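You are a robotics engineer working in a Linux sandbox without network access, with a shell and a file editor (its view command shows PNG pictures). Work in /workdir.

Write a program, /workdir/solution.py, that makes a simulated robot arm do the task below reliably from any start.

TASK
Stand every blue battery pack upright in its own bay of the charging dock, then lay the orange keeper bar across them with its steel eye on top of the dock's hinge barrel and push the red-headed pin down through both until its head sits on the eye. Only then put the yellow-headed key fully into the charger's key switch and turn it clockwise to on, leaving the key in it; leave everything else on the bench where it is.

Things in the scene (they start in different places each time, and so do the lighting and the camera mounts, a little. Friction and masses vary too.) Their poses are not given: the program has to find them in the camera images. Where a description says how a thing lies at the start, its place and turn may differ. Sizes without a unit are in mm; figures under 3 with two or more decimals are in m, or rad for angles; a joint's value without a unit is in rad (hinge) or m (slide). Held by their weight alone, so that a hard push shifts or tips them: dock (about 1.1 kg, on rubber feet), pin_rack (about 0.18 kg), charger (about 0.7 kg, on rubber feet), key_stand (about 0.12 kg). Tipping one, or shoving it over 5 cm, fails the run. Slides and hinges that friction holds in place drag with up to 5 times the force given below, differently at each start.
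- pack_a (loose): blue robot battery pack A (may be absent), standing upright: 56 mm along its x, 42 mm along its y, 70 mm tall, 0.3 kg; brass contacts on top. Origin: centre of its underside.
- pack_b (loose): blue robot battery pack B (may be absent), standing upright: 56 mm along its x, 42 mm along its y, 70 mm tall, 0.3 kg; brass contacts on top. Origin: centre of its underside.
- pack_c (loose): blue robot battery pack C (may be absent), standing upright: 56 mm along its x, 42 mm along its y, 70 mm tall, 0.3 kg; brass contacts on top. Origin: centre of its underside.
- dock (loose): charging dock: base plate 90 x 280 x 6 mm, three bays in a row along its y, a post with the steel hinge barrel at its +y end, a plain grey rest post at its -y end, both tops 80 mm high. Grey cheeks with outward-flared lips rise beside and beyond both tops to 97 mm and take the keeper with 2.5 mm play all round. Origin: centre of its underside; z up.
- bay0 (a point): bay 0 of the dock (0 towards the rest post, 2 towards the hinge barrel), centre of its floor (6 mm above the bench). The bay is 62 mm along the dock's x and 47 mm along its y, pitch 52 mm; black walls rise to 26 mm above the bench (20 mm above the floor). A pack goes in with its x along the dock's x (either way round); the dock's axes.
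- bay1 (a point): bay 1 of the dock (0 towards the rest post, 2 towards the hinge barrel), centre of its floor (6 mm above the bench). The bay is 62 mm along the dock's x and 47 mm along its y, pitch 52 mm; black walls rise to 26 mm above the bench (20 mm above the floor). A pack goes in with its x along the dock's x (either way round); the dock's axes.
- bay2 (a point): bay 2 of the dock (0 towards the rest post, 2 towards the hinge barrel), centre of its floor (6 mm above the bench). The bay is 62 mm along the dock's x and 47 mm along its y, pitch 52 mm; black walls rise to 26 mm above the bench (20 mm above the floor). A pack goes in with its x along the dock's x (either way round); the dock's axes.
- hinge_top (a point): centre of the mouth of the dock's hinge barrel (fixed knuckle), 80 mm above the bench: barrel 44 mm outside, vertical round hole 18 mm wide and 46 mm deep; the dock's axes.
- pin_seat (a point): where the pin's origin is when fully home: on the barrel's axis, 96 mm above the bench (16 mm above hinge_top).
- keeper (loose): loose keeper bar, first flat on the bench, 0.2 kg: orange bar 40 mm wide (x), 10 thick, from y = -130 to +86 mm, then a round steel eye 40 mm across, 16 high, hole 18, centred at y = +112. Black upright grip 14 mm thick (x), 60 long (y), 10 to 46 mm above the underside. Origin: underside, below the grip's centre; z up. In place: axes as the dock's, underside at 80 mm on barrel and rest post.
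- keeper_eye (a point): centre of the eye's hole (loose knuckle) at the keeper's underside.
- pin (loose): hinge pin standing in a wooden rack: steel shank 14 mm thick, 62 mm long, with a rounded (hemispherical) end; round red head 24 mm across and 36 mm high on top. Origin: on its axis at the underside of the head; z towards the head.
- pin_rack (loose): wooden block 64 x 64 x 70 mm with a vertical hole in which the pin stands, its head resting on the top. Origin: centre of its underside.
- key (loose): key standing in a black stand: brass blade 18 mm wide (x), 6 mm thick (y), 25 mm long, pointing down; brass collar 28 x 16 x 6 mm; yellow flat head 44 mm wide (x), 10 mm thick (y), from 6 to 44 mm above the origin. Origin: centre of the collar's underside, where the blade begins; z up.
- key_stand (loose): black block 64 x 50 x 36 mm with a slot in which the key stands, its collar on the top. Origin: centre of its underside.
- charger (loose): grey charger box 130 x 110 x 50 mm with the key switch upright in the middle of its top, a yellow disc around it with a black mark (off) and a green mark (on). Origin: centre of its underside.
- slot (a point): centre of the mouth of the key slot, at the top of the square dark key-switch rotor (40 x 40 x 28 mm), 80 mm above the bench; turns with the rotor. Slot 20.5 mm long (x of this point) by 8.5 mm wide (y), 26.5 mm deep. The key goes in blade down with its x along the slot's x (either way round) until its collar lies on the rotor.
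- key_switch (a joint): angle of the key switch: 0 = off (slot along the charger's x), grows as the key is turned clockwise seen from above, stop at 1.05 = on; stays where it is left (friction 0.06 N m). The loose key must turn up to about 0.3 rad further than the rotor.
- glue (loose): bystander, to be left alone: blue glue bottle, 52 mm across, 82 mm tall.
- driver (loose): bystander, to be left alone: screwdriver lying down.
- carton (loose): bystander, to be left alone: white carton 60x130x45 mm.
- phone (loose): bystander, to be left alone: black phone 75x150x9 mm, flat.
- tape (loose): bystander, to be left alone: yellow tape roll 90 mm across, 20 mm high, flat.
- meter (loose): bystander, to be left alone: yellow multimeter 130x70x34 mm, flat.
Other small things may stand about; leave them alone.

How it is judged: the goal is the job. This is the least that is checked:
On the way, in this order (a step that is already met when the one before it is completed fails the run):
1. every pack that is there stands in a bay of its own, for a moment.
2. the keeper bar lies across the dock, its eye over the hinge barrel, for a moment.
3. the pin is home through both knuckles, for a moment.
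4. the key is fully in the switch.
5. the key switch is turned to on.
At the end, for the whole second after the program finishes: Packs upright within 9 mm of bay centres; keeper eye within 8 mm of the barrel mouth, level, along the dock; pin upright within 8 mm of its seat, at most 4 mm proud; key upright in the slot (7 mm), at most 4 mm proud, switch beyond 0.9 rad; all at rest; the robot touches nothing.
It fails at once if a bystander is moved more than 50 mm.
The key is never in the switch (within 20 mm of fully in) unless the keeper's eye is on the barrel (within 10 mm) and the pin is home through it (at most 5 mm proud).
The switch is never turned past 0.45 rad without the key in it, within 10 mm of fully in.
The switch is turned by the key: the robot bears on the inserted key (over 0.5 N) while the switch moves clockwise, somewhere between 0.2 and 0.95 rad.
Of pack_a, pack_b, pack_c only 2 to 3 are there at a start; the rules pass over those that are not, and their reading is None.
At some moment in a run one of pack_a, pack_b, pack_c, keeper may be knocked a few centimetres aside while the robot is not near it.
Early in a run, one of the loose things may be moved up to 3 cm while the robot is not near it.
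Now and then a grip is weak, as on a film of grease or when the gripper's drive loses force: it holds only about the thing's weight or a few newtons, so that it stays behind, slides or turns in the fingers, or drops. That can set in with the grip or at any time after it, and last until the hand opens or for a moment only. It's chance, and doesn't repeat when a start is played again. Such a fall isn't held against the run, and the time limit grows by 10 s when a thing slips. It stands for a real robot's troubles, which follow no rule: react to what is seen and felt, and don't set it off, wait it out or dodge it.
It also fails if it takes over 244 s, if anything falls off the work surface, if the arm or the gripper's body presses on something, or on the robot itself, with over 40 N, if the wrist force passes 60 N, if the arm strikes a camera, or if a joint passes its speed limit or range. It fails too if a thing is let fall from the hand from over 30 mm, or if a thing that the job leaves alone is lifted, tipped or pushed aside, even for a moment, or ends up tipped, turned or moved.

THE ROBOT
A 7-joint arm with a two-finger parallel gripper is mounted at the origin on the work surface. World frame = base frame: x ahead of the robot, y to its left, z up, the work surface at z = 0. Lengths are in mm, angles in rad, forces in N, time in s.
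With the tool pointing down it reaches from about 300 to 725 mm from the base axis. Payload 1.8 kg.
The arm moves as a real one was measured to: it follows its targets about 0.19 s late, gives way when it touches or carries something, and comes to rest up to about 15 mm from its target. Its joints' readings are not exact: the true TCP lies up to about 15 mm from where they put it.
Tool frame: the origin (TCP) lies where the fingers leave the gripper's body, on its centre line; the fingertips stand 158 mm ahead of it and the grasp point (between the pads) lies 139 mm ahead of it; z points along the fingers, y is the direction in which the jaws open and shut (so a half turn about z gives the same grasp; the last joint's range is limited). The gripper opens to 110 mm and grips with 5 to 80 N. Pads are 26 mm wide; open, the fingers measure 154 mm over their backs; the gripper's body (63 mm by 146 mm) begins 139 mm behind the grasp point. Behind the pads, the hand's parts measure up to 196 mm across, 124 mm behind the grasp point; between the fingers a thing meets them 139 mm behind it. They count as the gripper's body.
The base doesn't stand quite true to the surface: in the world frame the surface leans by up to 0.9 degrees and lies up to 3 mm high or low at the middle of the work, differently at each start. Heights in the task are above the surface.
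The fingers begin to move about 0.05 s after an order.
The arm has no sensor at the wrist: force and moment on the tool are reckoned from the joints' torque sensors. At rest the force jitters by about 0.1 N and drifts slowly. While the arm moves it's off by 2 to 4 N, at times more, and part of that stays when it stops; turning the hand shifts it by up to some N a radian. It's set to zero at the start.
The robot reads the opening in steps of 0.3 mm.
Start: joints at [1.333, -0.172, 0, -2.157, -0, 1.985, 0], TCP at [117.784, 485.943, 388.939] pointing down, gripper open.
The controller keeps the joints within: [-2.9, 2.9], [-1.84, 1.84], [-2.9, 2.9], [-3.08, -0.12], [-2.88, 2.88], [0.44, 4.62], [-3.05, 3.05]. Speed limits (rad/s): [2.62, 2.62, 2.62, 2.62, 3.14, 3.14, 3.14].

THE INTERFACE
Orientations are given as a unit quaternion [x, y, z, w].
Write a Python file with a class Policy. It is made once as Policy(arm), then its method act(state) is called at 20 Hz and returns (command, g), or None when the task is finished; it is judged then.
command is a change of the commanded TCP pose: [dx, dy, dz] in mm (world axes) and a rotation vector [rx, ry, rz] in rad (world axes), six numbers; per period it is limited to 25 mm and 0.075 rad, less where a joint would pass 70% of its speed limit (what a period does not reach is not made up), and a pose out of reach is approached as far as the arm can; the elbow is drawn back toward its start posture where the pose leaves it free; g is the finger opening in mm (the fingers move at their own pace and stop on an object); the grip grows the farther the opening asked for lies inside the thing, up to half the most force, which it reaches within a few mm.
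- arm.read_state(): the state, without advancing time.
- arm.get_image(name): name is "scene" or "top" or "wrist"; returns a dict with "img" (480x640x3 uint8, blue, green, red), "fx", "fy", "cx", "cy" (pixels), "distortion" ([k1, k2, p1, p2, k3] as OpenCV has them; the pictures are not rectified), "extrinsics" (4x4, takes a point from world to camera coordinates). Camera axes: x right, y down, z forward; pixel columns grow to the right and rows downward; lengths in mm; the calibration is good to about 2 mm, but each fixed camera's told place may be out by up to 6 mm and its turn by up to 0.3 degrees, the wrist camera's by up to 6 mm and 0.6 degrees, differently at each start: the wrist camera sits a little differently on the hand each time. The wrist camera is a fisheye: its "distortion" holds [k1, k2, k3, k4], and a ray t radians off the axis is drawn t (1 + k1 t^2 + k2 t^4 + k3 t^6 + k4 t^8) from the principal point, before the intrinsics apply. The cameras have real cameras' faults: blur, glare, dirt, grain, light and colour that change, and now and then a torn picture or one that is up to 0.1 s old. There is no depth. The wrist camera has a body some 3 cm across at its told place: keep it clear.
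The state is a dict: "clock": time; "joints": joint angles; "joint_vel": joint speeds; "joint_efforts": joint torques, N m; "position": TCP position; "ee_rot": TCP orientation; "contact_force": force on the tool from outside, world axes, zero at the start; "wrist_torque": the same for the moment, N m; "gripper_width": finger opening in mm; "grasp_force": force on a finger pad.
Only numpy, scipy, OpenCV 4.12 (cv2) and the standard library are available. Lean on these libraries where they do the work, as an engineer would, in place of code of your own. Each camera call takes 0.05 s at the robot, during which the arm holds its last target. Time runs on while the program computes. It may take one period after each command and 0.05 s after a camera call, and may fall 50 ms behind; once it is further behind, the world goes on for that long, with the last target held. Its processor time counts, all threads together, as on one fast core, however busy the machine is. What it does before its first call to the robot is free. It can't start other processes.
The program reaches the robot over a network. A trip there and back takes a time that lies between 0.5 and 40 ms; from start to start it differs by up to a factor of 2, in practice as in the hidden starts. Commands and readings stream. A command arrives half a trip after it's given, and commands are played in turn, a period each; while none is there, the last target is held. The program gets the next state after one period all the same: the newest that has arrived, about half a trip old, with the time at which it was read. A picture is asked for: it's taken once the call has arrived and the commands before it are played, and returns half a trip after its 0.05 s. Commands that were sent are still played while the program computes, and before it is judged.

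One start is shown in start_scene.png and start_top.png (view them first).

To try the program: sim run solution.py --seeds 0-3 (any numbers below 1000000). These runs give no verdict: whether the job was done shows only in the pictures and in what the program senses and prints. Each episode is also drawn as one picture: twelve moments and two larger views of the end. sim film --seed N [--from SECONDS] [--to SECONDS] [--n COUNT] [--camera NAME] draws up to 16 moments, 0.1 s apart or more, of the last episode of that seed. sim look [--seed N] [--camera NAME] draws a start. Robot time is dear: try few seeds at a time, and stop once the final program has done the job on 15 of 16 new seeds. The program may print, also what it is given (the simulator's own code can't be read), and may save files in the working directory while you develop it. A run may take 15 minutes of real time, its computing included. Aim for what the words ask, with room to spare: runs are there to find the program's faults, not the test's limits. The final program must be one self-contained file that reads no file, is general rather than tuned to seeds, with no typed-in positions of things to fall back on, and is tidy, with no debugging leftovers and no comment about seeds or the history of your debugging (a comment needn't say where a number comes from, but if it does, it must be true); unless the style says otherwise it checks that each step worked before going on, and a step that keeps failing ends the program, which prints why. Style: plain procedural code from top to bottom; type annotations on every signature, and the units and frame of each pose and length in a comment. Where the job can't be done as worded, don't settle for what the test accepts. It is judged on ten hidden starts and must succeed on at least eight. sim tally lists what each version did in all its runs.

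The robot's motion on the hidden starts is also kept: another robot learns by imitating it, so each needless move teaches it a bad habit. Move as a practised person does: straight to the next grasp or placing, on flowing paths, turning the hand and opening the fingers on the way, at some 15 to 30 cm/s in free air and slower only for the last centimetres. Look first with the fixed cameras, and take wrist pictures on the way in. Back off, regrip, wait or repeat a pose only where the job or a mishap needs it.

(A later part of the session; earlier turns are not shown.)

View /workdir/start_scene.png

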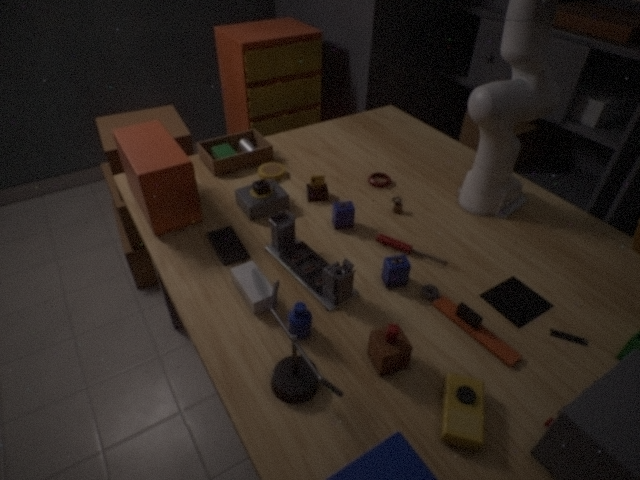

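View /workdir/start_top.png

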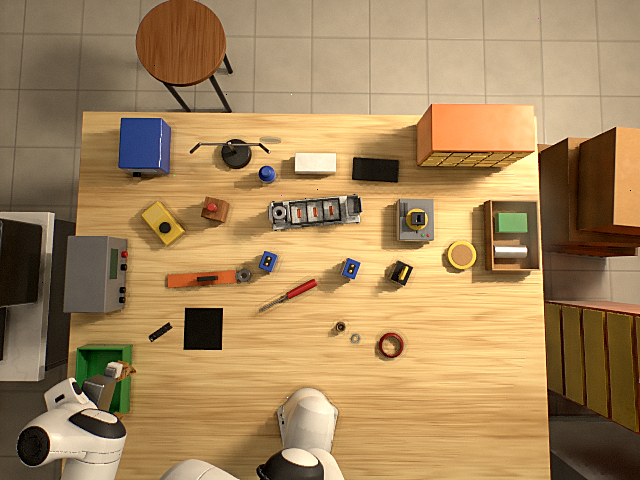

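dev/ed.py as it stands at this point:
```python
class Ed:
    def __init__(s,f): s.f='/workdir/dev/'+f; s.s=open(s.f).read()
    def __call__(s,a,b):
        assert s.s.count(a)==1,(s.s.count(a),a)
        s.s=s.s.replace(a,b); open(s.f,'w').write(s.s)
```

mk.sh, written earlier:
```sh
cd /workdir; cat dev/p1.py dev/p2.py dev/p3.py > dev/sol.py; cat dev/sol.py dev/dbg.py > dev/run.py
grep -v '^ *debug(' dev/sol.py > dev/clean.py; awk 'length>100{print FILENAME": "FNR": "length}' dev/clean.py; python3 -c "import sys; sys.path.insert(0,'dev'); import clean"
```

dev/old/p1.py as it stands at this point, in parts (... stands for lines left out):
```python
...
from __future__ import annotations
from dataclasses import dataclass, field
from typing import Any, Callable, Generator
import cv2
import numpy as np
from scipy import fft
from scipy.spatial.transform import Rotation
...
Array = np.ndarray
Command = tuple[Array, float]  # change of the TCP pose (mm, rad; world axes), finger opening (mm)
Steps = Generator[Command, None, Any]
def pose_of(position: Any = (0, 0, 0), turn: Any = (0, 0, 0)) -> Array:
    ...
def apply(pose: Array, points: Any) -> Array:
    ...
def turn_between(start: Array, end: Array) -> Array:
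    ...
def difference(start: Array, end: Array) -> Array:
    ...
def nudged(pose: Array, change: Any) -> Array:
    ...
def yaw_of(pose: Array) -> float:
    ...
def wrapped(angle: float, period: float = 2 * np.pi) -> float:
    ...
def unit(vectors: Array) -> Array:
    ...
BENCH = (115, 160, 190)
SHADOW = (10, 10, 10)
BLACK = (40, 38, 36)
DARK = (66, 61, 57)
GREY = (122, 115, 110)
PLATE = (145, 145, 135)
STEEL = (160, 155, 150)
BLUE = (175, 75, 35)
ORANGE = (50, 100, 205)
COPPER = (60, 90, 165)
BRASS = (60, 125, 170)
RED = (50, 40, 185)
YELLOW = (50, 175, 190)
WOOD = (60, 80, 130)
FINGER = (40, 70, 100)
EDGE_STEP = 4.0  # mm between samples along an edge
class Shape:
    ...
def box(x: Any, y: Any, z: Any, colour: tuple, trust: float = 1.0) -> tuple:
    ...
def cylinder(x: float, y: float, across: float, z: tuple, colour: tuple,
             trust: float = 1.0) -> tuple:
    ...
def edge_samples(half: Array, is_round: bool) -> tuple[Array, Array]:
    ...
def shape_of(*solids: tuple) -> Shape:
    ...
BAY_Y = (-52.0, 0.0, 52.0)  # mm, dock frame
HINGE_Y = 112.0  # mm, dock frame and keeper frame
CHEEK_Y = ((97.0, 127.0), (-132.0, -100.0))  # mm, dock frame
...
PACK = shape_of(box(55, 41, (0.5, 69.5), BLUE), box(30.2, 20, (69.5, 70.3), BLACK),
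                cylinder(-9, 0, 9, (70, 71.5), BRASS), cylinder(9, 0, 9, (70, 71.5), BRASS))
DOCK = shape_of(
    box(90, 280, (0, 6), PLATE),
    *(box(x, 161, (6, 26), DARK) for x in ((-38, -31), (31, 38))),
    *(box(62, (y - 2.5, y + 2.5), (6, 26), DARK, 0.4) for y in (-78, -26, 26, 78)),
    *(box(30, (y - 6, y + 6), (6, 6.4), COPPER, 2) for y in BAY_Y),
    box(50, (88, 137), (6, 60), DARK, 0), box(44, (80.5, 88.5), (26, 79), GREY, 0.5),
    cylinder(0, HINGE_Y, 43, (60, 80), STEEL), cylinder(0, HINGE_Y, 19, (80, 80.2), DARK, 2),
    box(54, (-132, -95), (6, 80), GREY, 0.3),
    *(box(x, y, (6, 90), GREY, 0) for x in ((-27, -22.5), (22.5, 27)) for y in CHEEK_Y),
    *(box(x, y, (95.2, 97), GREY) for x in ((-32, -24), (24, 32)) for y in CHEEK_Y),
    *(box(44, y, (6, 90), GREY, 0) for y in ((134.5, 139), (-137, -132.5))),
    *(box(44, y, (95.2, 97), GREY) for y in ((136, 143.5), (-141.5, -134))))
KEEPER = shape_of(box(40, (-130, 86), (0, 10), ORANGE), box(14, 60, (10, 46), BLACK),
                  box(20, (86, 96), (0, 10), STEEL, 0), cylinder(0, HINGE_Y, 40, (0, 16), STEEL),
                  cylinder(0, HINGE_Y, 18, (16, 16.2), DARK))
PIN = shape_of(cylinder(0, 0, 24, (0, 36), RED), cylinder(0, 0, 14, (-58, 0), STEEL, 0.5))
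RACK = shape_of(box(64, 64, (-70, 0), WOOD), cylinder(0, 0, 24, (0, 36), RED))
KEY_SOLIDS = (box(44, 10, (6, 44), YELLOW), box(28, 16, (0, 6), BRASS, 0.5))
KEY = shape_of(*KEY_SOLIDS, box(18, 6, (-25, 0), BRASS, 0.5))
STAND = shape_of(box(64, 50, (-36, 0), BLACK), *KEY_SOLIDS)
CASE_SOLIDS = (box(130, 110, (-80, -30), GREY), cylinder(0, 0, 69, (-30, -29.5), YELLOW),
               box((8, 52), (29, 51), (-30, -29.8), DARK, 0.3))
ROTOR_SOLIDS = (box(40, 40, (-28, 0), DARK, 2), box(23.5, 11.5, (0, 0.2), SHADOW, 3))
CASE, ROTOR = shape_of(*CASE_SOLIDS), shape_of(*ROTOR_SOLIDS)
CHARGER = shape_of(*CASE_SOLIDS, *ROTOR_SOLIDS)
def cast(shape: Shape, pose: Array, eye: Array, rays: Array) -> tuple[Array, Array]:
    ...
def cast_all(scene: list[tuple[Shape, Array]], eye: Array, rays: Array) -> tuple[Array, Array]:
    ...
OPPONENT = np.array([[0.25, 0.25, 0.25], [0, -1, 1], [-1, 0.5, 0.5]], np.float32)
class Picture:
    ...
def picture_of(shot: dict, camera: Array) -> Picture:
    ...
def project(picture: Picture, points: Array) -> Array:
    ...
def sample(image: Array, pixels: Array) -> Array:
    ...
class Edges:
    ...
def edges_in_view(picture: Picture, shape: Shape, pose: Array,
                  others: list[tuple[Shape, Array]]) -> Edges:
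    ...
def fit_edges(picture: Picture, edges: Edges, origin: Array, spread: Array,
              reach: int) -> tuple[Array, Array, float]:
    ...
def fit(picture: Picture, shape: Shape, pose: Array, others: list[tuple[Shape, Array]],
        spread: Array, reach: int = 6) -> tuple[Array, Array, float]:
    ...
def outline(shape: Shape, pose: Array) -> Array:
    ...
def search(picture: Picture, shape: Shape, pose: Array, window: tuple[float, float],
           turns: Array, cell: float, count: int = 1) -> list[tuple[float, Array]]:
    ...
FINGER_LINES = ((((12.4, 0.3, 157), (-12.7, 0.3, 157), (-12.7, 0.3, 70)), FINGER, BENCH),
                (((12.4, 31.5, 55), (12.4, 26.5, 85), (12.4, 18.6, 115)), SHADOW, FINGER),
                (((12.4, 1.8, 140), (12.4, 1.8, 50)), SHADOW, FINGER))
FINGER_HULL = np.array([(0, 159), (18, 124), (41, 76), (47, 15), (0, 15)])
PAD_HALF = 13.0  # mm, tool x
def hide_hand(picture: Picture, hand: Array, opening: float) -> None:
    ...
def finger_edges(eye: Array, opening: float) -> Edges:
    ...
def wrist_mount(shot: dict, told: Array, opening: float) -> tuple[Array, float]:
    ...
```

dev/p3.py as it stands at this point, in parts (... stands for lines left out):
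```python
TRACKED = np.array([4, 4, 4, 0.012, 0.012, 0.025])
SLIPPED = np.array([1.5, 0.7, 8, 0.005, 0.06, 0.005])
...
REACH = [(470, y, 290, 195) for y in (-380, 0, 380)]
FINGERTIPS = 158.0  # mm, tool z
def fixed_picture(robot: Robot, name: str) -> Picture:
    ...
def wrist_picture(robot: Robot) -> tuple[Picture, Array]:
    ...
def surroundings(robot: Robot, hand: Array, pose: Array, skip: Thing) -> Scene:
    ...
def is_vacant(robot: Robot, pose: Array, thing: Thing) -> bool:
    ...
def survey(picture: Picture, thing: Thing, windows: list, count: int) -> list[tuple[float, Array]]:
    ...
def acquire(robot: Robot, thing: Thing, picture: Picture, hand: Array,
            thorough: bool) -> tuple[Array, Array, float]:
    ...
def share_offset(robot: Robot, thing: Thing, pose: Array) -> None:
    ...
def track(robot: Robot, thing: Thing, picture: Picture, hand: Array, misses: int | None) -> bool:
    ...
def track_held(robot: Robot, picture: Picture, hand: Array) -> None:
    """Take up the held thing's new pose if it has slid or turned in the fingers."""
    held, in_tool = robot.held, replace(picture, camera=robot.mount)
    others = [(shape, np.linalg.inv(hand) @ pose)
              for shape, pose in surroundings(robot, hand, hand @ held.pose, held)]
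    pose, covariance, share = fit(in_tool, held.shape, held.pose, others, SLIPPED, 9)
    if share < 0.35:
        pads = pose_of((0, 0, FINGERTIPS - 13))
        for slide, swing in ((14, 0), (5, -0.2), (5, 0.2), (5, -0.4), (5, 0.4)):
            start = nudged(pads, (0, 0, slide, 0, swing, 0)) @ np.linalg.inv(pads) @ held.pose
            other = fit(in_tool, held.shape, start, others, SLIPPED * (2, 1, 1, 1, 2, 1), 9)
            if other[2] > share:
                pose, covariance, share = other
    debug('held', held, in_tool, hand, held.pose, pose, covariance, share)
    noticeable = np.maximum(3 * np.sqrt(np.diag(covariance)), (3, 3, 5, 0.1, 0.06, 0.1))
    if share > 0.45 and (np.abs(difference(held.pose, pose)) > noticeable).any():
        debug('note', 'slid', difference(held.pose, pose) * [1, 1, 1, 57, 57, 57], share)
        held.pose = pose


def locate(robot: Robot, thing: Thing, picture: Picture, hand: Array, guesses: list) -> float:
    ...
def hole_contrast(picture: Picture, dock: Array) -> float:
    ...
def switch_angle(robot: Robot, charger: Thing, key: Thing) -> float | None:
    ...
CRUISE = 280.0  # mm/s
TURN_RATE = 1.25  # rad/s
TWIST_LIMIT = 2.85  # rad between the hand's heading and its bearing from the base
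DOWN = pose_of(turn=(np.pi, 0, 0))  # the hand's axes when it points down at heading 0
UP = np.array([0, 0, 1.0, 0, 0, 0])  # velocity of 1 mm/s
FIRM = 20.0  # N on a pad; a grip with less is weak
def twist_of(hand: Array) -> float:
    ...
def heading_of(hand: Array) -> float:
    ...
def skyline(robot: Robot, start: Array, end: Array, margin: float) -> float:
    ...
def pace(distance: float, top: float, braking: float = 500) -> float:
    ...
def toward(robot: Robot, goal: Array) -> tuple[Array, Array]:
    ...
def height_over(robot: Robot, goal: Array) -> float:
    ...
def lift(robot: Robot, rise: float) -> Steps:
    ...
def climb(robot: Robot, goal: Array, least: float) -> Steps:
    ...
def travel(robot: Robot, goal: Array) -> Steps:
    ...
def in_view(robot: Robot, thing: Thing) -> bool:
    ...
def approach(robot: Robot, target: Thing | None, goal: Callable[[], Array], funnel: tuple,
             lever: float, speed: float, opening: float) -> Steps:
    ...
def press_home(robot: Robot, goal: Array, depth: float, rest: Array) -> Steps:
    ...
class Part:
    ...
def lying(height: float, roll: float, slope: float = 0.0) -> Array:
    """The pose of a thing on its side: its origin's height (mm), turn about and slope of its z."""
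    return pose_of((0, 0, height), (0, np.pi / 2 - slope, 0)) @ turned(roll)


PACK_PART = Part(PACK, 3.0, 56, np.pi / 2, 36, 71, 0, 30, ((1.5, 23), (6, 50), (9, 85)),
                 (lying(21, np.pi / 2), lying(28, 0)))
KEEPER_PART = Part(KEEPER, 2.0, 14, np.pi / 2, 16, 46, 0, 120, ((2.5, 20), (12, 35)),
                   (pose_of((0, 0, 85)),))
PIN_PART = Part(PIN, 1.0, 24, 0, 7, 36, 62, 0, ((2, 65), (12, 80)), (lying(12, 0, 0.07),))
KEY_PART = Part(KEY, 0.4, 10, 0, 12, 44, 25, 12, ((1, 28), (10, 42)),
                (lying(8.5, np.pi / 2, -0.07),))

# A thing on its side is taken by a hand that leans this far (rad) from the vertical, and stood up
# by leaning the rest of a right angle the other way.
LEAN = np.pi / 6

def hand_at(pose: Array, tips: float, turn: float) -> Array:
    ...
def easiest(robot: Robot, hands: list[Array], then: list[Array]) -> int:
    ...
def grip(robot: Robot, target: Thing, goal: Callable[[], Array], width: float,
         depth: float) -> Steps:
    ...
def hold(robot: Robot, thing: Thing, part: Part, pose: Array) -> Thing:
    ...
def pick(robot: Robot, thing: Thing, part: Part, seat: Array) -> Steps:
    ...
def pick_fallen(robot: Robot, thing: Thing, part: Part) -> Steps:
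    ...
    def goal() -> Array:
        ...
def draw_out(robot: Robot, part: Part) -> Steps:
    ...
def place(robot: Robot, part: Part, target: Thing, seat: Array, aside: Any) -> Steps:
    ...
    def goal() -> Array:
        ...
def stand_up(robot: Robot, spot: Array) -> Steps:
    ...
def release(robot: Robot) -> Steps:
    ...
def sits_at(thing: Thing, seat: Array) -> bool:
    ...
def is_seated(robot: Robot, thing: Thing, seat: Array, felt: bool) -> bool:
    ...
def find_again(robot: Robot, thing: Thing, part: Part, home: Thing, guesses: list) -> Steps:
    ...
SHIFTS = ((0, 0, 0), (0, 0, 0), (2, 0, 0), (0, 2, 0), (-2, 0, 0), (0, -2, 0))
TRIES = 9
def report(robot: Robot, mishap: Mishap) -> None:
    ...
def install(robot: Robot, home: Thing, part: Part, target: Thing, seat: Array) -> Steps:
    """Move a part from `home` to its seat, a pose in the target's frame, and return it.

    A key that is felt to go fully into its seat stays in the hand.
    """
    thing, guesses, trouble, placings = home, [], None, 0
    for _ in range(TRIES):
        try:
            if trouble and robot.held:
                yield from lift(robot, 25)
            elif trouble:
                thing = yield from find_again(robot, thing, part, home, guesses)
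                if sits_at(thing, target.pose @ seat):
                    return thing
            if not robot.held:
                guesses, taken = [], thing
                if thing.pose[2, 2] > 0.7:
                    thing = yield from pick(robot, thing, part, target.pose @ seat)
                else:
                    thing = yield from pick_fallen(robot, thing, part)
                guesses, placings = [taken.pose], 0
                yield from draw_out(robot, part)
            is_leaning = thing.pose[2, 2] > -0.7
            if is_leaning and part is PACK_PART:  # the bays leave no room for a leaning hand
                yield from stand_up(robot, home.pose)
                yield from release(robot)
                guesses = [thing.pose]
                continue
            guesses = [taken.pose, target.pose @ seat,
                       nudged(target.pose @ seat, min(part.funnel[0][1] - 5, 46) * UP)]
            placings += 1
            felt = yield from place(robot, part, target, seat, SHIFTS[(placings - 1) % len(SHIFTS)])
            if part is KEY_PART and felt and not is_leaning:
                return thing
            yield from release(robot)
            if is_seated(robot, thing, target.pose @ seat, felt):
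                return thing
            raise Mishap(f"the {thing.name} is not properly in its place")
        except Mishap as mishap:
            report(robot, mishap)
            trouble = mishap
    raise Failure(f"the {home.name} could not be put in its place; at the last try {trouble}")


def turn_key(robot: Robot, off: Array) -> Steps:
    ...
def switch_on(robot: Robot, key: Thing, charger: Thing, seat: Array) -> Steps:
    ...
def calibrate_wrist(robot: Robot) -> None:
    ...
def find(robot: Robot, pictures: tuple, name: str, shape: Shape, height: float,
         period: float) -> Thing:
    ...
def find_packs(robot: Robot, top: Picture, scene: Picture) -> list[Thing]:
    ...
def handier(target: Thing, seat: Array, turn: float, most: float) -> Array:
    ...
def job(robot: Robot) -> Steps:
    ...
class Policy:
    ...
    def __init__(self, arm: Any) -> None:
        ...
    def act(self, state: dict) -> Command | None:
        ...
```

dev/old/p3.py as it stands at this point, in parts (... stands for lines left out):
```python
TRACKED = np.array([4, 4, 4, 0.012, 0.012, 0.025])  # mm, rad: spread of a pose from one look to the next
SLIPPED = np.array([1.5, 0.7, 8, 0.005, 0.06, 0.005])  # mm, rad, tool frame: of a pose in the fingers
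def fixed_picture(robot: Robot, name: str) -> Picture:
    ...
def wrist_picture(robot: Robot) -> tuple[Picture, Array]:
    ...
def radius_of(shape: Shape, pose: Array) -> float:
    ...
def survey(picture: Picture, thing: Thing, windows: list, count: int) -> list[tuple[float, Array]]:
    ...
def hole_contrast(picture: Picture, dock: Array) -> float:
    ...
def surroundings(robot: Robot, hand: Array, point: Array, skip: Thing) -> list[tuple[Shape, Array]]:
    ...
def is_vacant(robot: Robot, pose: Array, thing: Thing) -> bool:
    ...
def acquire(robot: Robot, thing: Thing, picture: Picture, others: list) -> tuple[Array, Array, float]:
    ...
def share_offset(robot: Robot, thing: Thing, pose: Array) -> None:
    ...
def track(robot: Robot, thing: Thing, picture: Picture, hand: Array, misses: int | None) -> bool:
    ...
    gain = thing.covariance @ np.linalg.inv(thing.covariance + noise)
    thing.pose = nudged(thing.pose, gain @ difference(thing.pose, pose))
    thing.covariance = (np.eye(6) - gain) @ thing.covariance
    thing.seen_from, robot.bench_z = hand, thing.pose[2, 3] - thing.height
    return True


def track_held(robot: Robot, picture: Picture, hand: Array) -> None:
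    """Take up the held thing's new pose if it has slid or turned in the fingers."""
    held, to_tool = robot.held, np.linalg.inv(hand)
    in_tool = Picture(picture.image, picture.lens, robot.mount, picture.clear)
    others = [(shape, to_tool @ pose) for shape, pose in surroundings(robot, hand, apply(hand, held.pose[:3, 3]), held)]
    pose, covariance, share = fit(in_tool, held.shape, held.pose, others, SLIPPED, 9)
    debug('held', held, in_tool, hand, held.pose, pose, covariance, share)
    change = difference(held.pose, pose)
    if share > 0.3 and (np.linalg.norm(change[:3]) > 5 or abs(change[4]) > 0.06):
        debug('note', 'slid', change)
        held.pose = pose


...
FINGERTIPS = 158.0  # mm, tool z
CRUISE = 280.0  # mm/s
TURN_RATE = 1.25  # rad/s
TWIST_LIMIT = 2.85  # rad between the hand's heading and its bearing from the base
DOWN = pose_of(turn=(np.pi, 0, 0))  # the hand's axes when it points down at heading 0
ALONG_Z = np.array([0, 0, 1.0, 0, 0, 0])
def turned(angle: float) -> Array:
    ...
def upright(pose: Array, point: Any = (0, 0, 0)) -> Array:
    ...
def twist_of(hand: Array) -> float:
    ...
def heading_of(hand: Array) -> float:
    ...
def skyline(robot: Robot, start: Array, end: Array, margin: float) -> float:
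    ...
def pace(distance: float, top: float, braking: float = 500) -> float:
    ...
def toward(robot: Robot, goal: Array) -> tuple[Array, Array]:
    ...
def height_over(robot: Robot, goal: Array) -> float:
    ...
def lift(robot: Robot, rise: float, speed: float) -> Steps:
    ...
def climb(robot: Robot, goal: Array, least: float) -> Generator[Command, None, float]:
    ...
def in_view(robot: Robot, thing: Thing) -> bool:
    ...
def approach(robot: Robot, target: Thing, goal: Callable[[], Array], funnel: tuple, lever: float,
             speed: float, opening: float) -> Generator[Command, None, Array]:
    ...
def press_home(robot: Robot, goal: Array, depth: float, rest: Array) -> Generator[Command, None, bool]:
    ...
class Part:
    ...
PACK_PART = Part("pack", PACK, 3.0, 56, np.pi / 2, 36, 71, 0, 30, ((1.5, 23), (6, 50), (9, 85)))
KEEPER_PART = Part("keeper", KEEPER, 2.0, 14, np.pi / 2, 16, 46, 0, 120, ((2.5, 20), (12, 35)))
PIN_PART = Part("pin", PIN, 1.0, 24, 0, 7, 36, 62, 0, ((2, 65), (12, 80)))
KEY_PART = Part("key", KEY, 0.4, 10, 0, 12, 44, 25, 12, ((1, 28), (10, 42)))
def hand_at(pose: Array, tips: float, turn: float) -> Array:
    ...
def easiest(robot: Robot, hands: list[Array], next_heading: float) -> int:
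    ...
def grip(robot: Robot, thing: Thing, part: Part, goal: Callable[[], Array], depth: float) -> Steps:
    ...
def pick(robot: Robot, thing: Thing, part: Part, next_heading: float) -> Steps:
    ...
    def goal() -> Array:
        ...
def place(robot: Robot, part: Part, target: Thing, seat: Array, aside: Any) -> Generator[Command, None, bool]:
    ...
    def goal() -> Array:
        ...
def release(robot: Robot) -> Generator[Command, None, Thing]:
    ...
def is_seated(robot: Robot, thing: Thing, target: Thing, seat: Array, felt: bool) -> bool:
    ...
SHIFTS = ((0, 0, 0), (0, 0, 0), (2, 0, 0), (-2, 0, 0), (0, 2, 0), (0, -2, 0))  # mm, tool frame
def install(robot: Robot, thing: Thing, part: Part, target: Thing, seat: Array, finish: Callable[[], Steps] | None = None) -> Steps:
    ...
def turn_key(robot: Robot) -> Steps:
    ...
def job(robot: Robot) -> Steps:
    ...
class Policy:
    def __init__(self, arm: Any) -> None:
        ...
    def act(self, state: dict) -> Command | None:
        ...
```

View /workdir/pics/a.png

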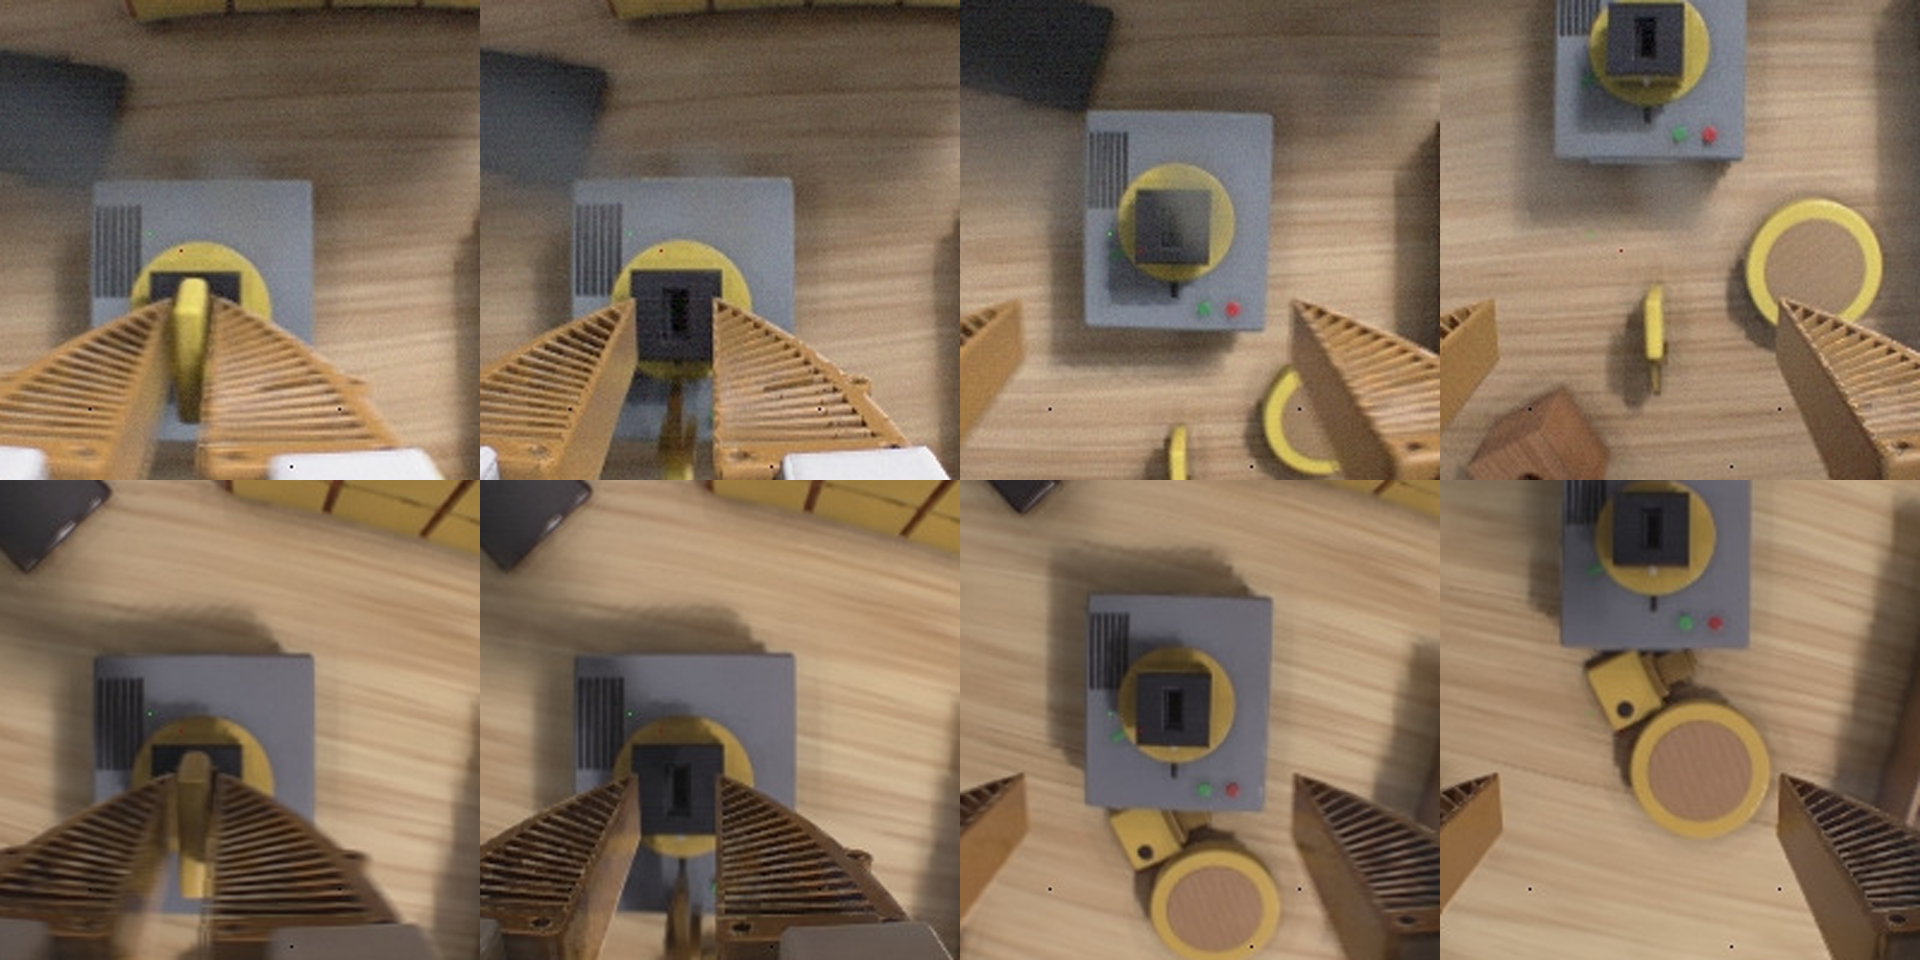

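```bash
cd /workdir && python3 - <<'E'
import sys; sys.path.insert(0,'dev'); from ed import Ed
r=Ed('p1.py')
r("KEY = shape_of(*KEY_SOLIDS, box(18, 6, (-25, 0), BRASS, 0.5))","KEY = shape_of(*KEY_SOLIDS, box(18, 6, (-25, 0), BRASS), box(9.5, 10.4, (29, 38.5), BLACK, 0.3))")
r=Ed('p3.py')
r('''    held, in_tool = robot.held, replace(picture, camera=robot.mount)
''','''    held, in_tool = robot.held, replace(picture, camera=robot.mount)
    is_large = held.shape in (PACK, KEEPER)
    if not is_large and not is_leaning(held):
        return  # seen end on between the fingers, it shows too few edges
''')
r("    if share < 0.35:\n        pads","    if share < 0.4 and is_large:\n        pads")
r('''def track_held(''','''def is_leaning(held: Thing) -> bool:
    """Whether the hand has to lean far over to keep this held thing upright."""
    return bool(held.pose[2, 2] > -0.7)


def track_held(''')
r("    if share > 0.45 and (np.abs","    if share > 0.5 and (np.abs")
r('''            is_leaning = thing.pose[2, 2] > -0.7
            if is_leaning and part is PACK_PART:  # the bays leave no room for a leaning hand''','''            if part is PACK_PART and is_leaning(thing):  # the bays leave no room for that''')
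r("felt and not is_leaning:","felt and not is_leaning(thing):")
r("(lying(8.5, np.pi / 2, -0.07),))","(lying(8.5, np.pi / 2, -0.07), lying(22, 0)))")
E
cat > dev/inj.py <<'E'

# ---- development fault injection: open the fingers for a moment in mid carry
P1 = Policy
class Policy(P1):
    todo = dict(DROPS); left = 0; origin = None
    def act(s, state):
        c = super().act(state); r = s.robot
        if c is None: return c
        if r.held is None: s.origin = None; s.left = 0
        else:
            if s.origin is None: s.origin = r.hand.copy()
            d = s.todo.get(r.held.name)
            if d is not None and apart(r.hand, s.origin) > d:
                del s.todo[r.held.name]; s.left = 6; print('%.1f INJECT drop' % state['clock'], r.held.name)
            if s.left: s.left -= 1; return c[0], r.held_width + 9
        return c
E
sh dev/mk.sh; (cat dev/run.py; echo "DROPS=dict(pack=30,keeper=50,pin=70,key=60)"; cat dev/inj.py) > dev/runi.py; sim run dev/runi.py --seeds 7-8 | grep -v -e found -e fingers\ 0
```

```text
seed 7: ran (47.9 s, 1.15 s of it while the program computed)
  peaks (forces smoothed over 0.04 s; joint_speed as a share of its limit): {'wrist_N': 24.95, 'joint_speed': 0.59}
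  printed:
    4.3 grip pack [  1.    0.5 191.1] 54.4 40
    5.3 INJECT drop pack
    5.7 s: the pack slipped out of the fingers.
    7.1 note matches [(1.71, 0, [528.0, 71.0, 2.0]), (0.77, 0, [491.0, -26.0, 3.0]), (0.65, 0, [710.0, 140.0, 2.0]), (1.59, 1, [495.0, 9.0, 24.0]), (1.28, 1, [486.0, -61.0, 24.0]), (0.84, 1, [686.0, 128.0, 24.0]), (1.15, 2, [503.0, 14.0, 30.0]), (0.95, 2, [494.0, -58.0, 30.0]), (0.86, 2, [676.0, 133.0, 31.0])]
    7.1 note locate pack 0.89 [ 0.1 -0.   0.4  0.  -0.1  0.2]
    9.5 grip pack [  0.4   0.8 191. ] 54.4 40
    13.8 placed ('pack', array([  0.2,   0. , 191. ])) True -4.08
    14.0 note locate pack 0.64 [-1.2  3.  -0.5  1.   0.2  0.1]
    17.4 s: the pack is not where it was.
    18.5 note matches [(0.77, 0, [490.0, -19.0, 6.0]), (1.54, 1, [494.0, 9.0, 26.0]), (1.31, 1, [486.0, -60.0, 26.0]), (1.2, 1, [447.0, -28.0, 26.0]), (1.16, 2, [501.0, 15.0, 35.0]), (1.04, 2, [447.0, -27.0, 35.0]), (0.94, 2, [481.0, -56.0, 35.0])]
    18.5 note locate pack 0.83 [-0.  -0.2 -0.7  0.7 -0.3  0. ]
    23.2 grip pack [-34.9   2.  161.9] 54.1 41
    27.6 note locate pack 0.72 [-0.3  1.6 -3.1  1.6  0.2  0.5]
    30.6 grip pack [ -0.   -1.6 190.2] 54.7 40
    31.4 s: the pack slipped out of the fingers.
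    31.6 note locate pack 0.54 [ -0.1   6.2   7.1 -12.9  -6.7   1.3]
    33.8 grip pack [  1.   -0.2 191.6] 54.1 40
    35.0 note slid [ -0.5   0.6 -12.3   0.1  -1.6   0. ] 0.58
    36.1 note slid [-2.5  0.   5.8 -0.   0.2 -0. ] 0.6
    37.1 s: the hand ran into something.
    38.2 s: the hand ran into something.
    39.2 s: the hand ran into something.
    39.9 note slid [-2.5 -0.5  5.  -0.1 -0.7 -0. ] 0.67
    40.6 s: the hand ran into something.
    41.0 note slid [-3.   0.2 -2.8  0.  -3.8 -0. ] 0.65
    43.7 s: the pack caught 19 mm short of its place.
    46.6 s: the pack caught 20 mm short of its place.
    Stopped: the pack could not be put in its place; at the last try the pack caught 20 mm short of its place.
    /workdir/data/run_81801.pkl
seed 8: ran (46.83 s, 2.17 s of it while the program computed)
  peaks (forces smoothed over 0.04 s; joint_speed as a share of its limit): {'wrist_N': 13.7, 'joint_speed': 0.7}
  printed:
    4.7 grip pack [  0.6  -0.3 191.1] 54.4 40
    5.7 INJECT drop pack
    6.2 s: the pack slipped out of the fingers.
    6.3 note locate pack 0.0 [-20.9   3.6 118.4   1.8  -0.3  -1.7]
    7.3 note matches [(0.64, 0, [590.0, 153.0, 2.0]), (1.39, 1, [589.0, 111.0, 25.0]), (1.25, 1, [581.0, 181.0, 24.0]), (0.88, 1, [736.0, 137.0, 23.0]), (1.03, 2, [590.0, 179.0, 29.0]), (0.83, 2, [731.0, 120.0, 30.0])]
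    7.3 note locate pack 0.83 [-0.1 -0.1  0.4  0.1  0.3 -0. ]
    10.1 s: the fingers came down on something.
    11.8 note matches [(0.68, 0, [587.0, 161.0, 1.0]), (0.62, 0, [772.0, 128.0, 1.0]), (1.64, 1, [589.0, 113.0, 24.0]), (1.62, 1, [581.0, 183.0, 24.0]), (0.9, 1, [752.0, 157.0, 22.0]), (1.29, 2, [575.0, 183.0, 29.0]), (1.25, 2, [584.0, 112.0, 28.0]), (0.92, 2, [738.0, 139.0, 30.0])]
    11.8 note locate pack 0.96 [ 0.1 -0.1  1.2 -0.5 -0.   0. ]
    14.4 s: the fingers came down on something.
    16.1 note matches [(0.69, 0, [586.0, 161.0, -1.0]), (1.61, 1, [589.0, 113.0, 23.0]), (1.61, 1, [581.0, 183.0, 23.0]), (0.9, 1, [753.0, 157.0, 20.0]), (1.3, 2, [575.0, 183.0, 27.0]), (1.25, 2, [583.0, 112.0, 26.0]), (0.87, 2, [737.0, 132.0, 28.0])]
    16.1 note locate pack 0.94 [ 0.2 -0.2  1.9 -0.6 -0.   0. ]
    18.7 s: the fingers came down on something.
    20.4 note matches [(0.69, 0, [583.0, 160.0, -3.0]), (1.62, 1, [589.0, 113.0, 22.0]), (1.61, 1, [580.0, 183.0, 22.0]), (0.89, 1, [750.0, 149.0, 19.0]), (1.37, 2, [575.0, 183.0, 25.0]), (1.33, 2, [583.0, 112.0, 23.0]), (0.89, 2, [738.0, 134.0, 26.0])]
    20.4 note locate pack 0.95 [ 0.2 -0.2  2.9 -0.4 -0.1 -0. ]
    22.9 s: the fingers came down on something.
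    24.6 note matches [(0.66, 0, [583.0, 161.0, -6.0]), (1.62, 1, [589.0, 113.0, 21.0]), (1.62, 1, [580.0, 183.0, 21.0]), (0.95, 1, [756.0, 158.0, 16.0]), (1.35, 2, [583.0, 112.0, 23.0]), (1.3, 2, [574.0, 183.0, 23.0]), (0.89, 2, [741.0, 135.0, 24.0])]
    24.6 note locate pack 0.96 [ 0.3 -0.2  3.6 -0.4 -0.   0. ]
    27.1 s: the fingers came down on something.
    28.8 note matches [(0.67, 0, [584.0, 161.0, -9.0]), (1.57, 1, [580.0, 183.0, 20.0]), (1.56, 1, [589.0, 114.0, 20.0]), (0.97, 1, [758.0, 159.0, 15.0]), (1.35, 2, [583.0, 113.0, 21.0]), (1.3, 2, [574.0, 183.0, 22.0]), (0.87, 2, [739.0, 133.0, 23.0])]
    28.8 note locate pack 0.8 [ 0.2  0.3  4.7 -0.3  0.   0.2]
    33.0 s: the fingers came down on something.
    34.7 note matches [(0.83, 0, [582.0, 164.0, -15.0]), (1.37, 1, [625.0, 164.0, 11.0]), (1.35, 1, [589.0, 118.0, 11.0]), (1.28, 1, [580.0, 186.0, 11.0]), (1.34, 2, [582.0, 115.0, 18.0]), (1.31, 2, [573.0, 185.0, 18.0]), (0.85, 2, [755.0, 133.0, 16.0])]
    34.7 note locate pack 0.72 [ 0.8 -0.5 10.5  0.5 -2.3 -0.1]
    40.1 s: the fingers came down on something.
    42.2 note matches [(0.75, 0, [583.0, 175.0, -13.0]), (1.49, 1, [588.0, 126.0, 17.0]), (1.42, 1, [581.0, 195.0, 17.0]), (0.95, 1, [765.0, 142.0, 12.0]), (1.39, 2, [581.0, 125.0, 18.0]), (1.39, 2, [574.0, 195.0, 19.0]), (0.93, 2, [752.0, 139.0, 19.0])]
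    42.2 note locate pack 0.78 [ 0.  -0.3  7.2 -1.7 -0.2 -0. ]
    45.5 s: the fingers came down on something.
    Stopped: the pack could not be put in its place; at the last try the fingers came down on something.
    /workdir/data/run_74383.pkl
seed 7 drawn, picture: /workdir/pics/film_31_7.png
seed 8 drawn, picture: /workdir/pics/film_31_8.png
2 run
```

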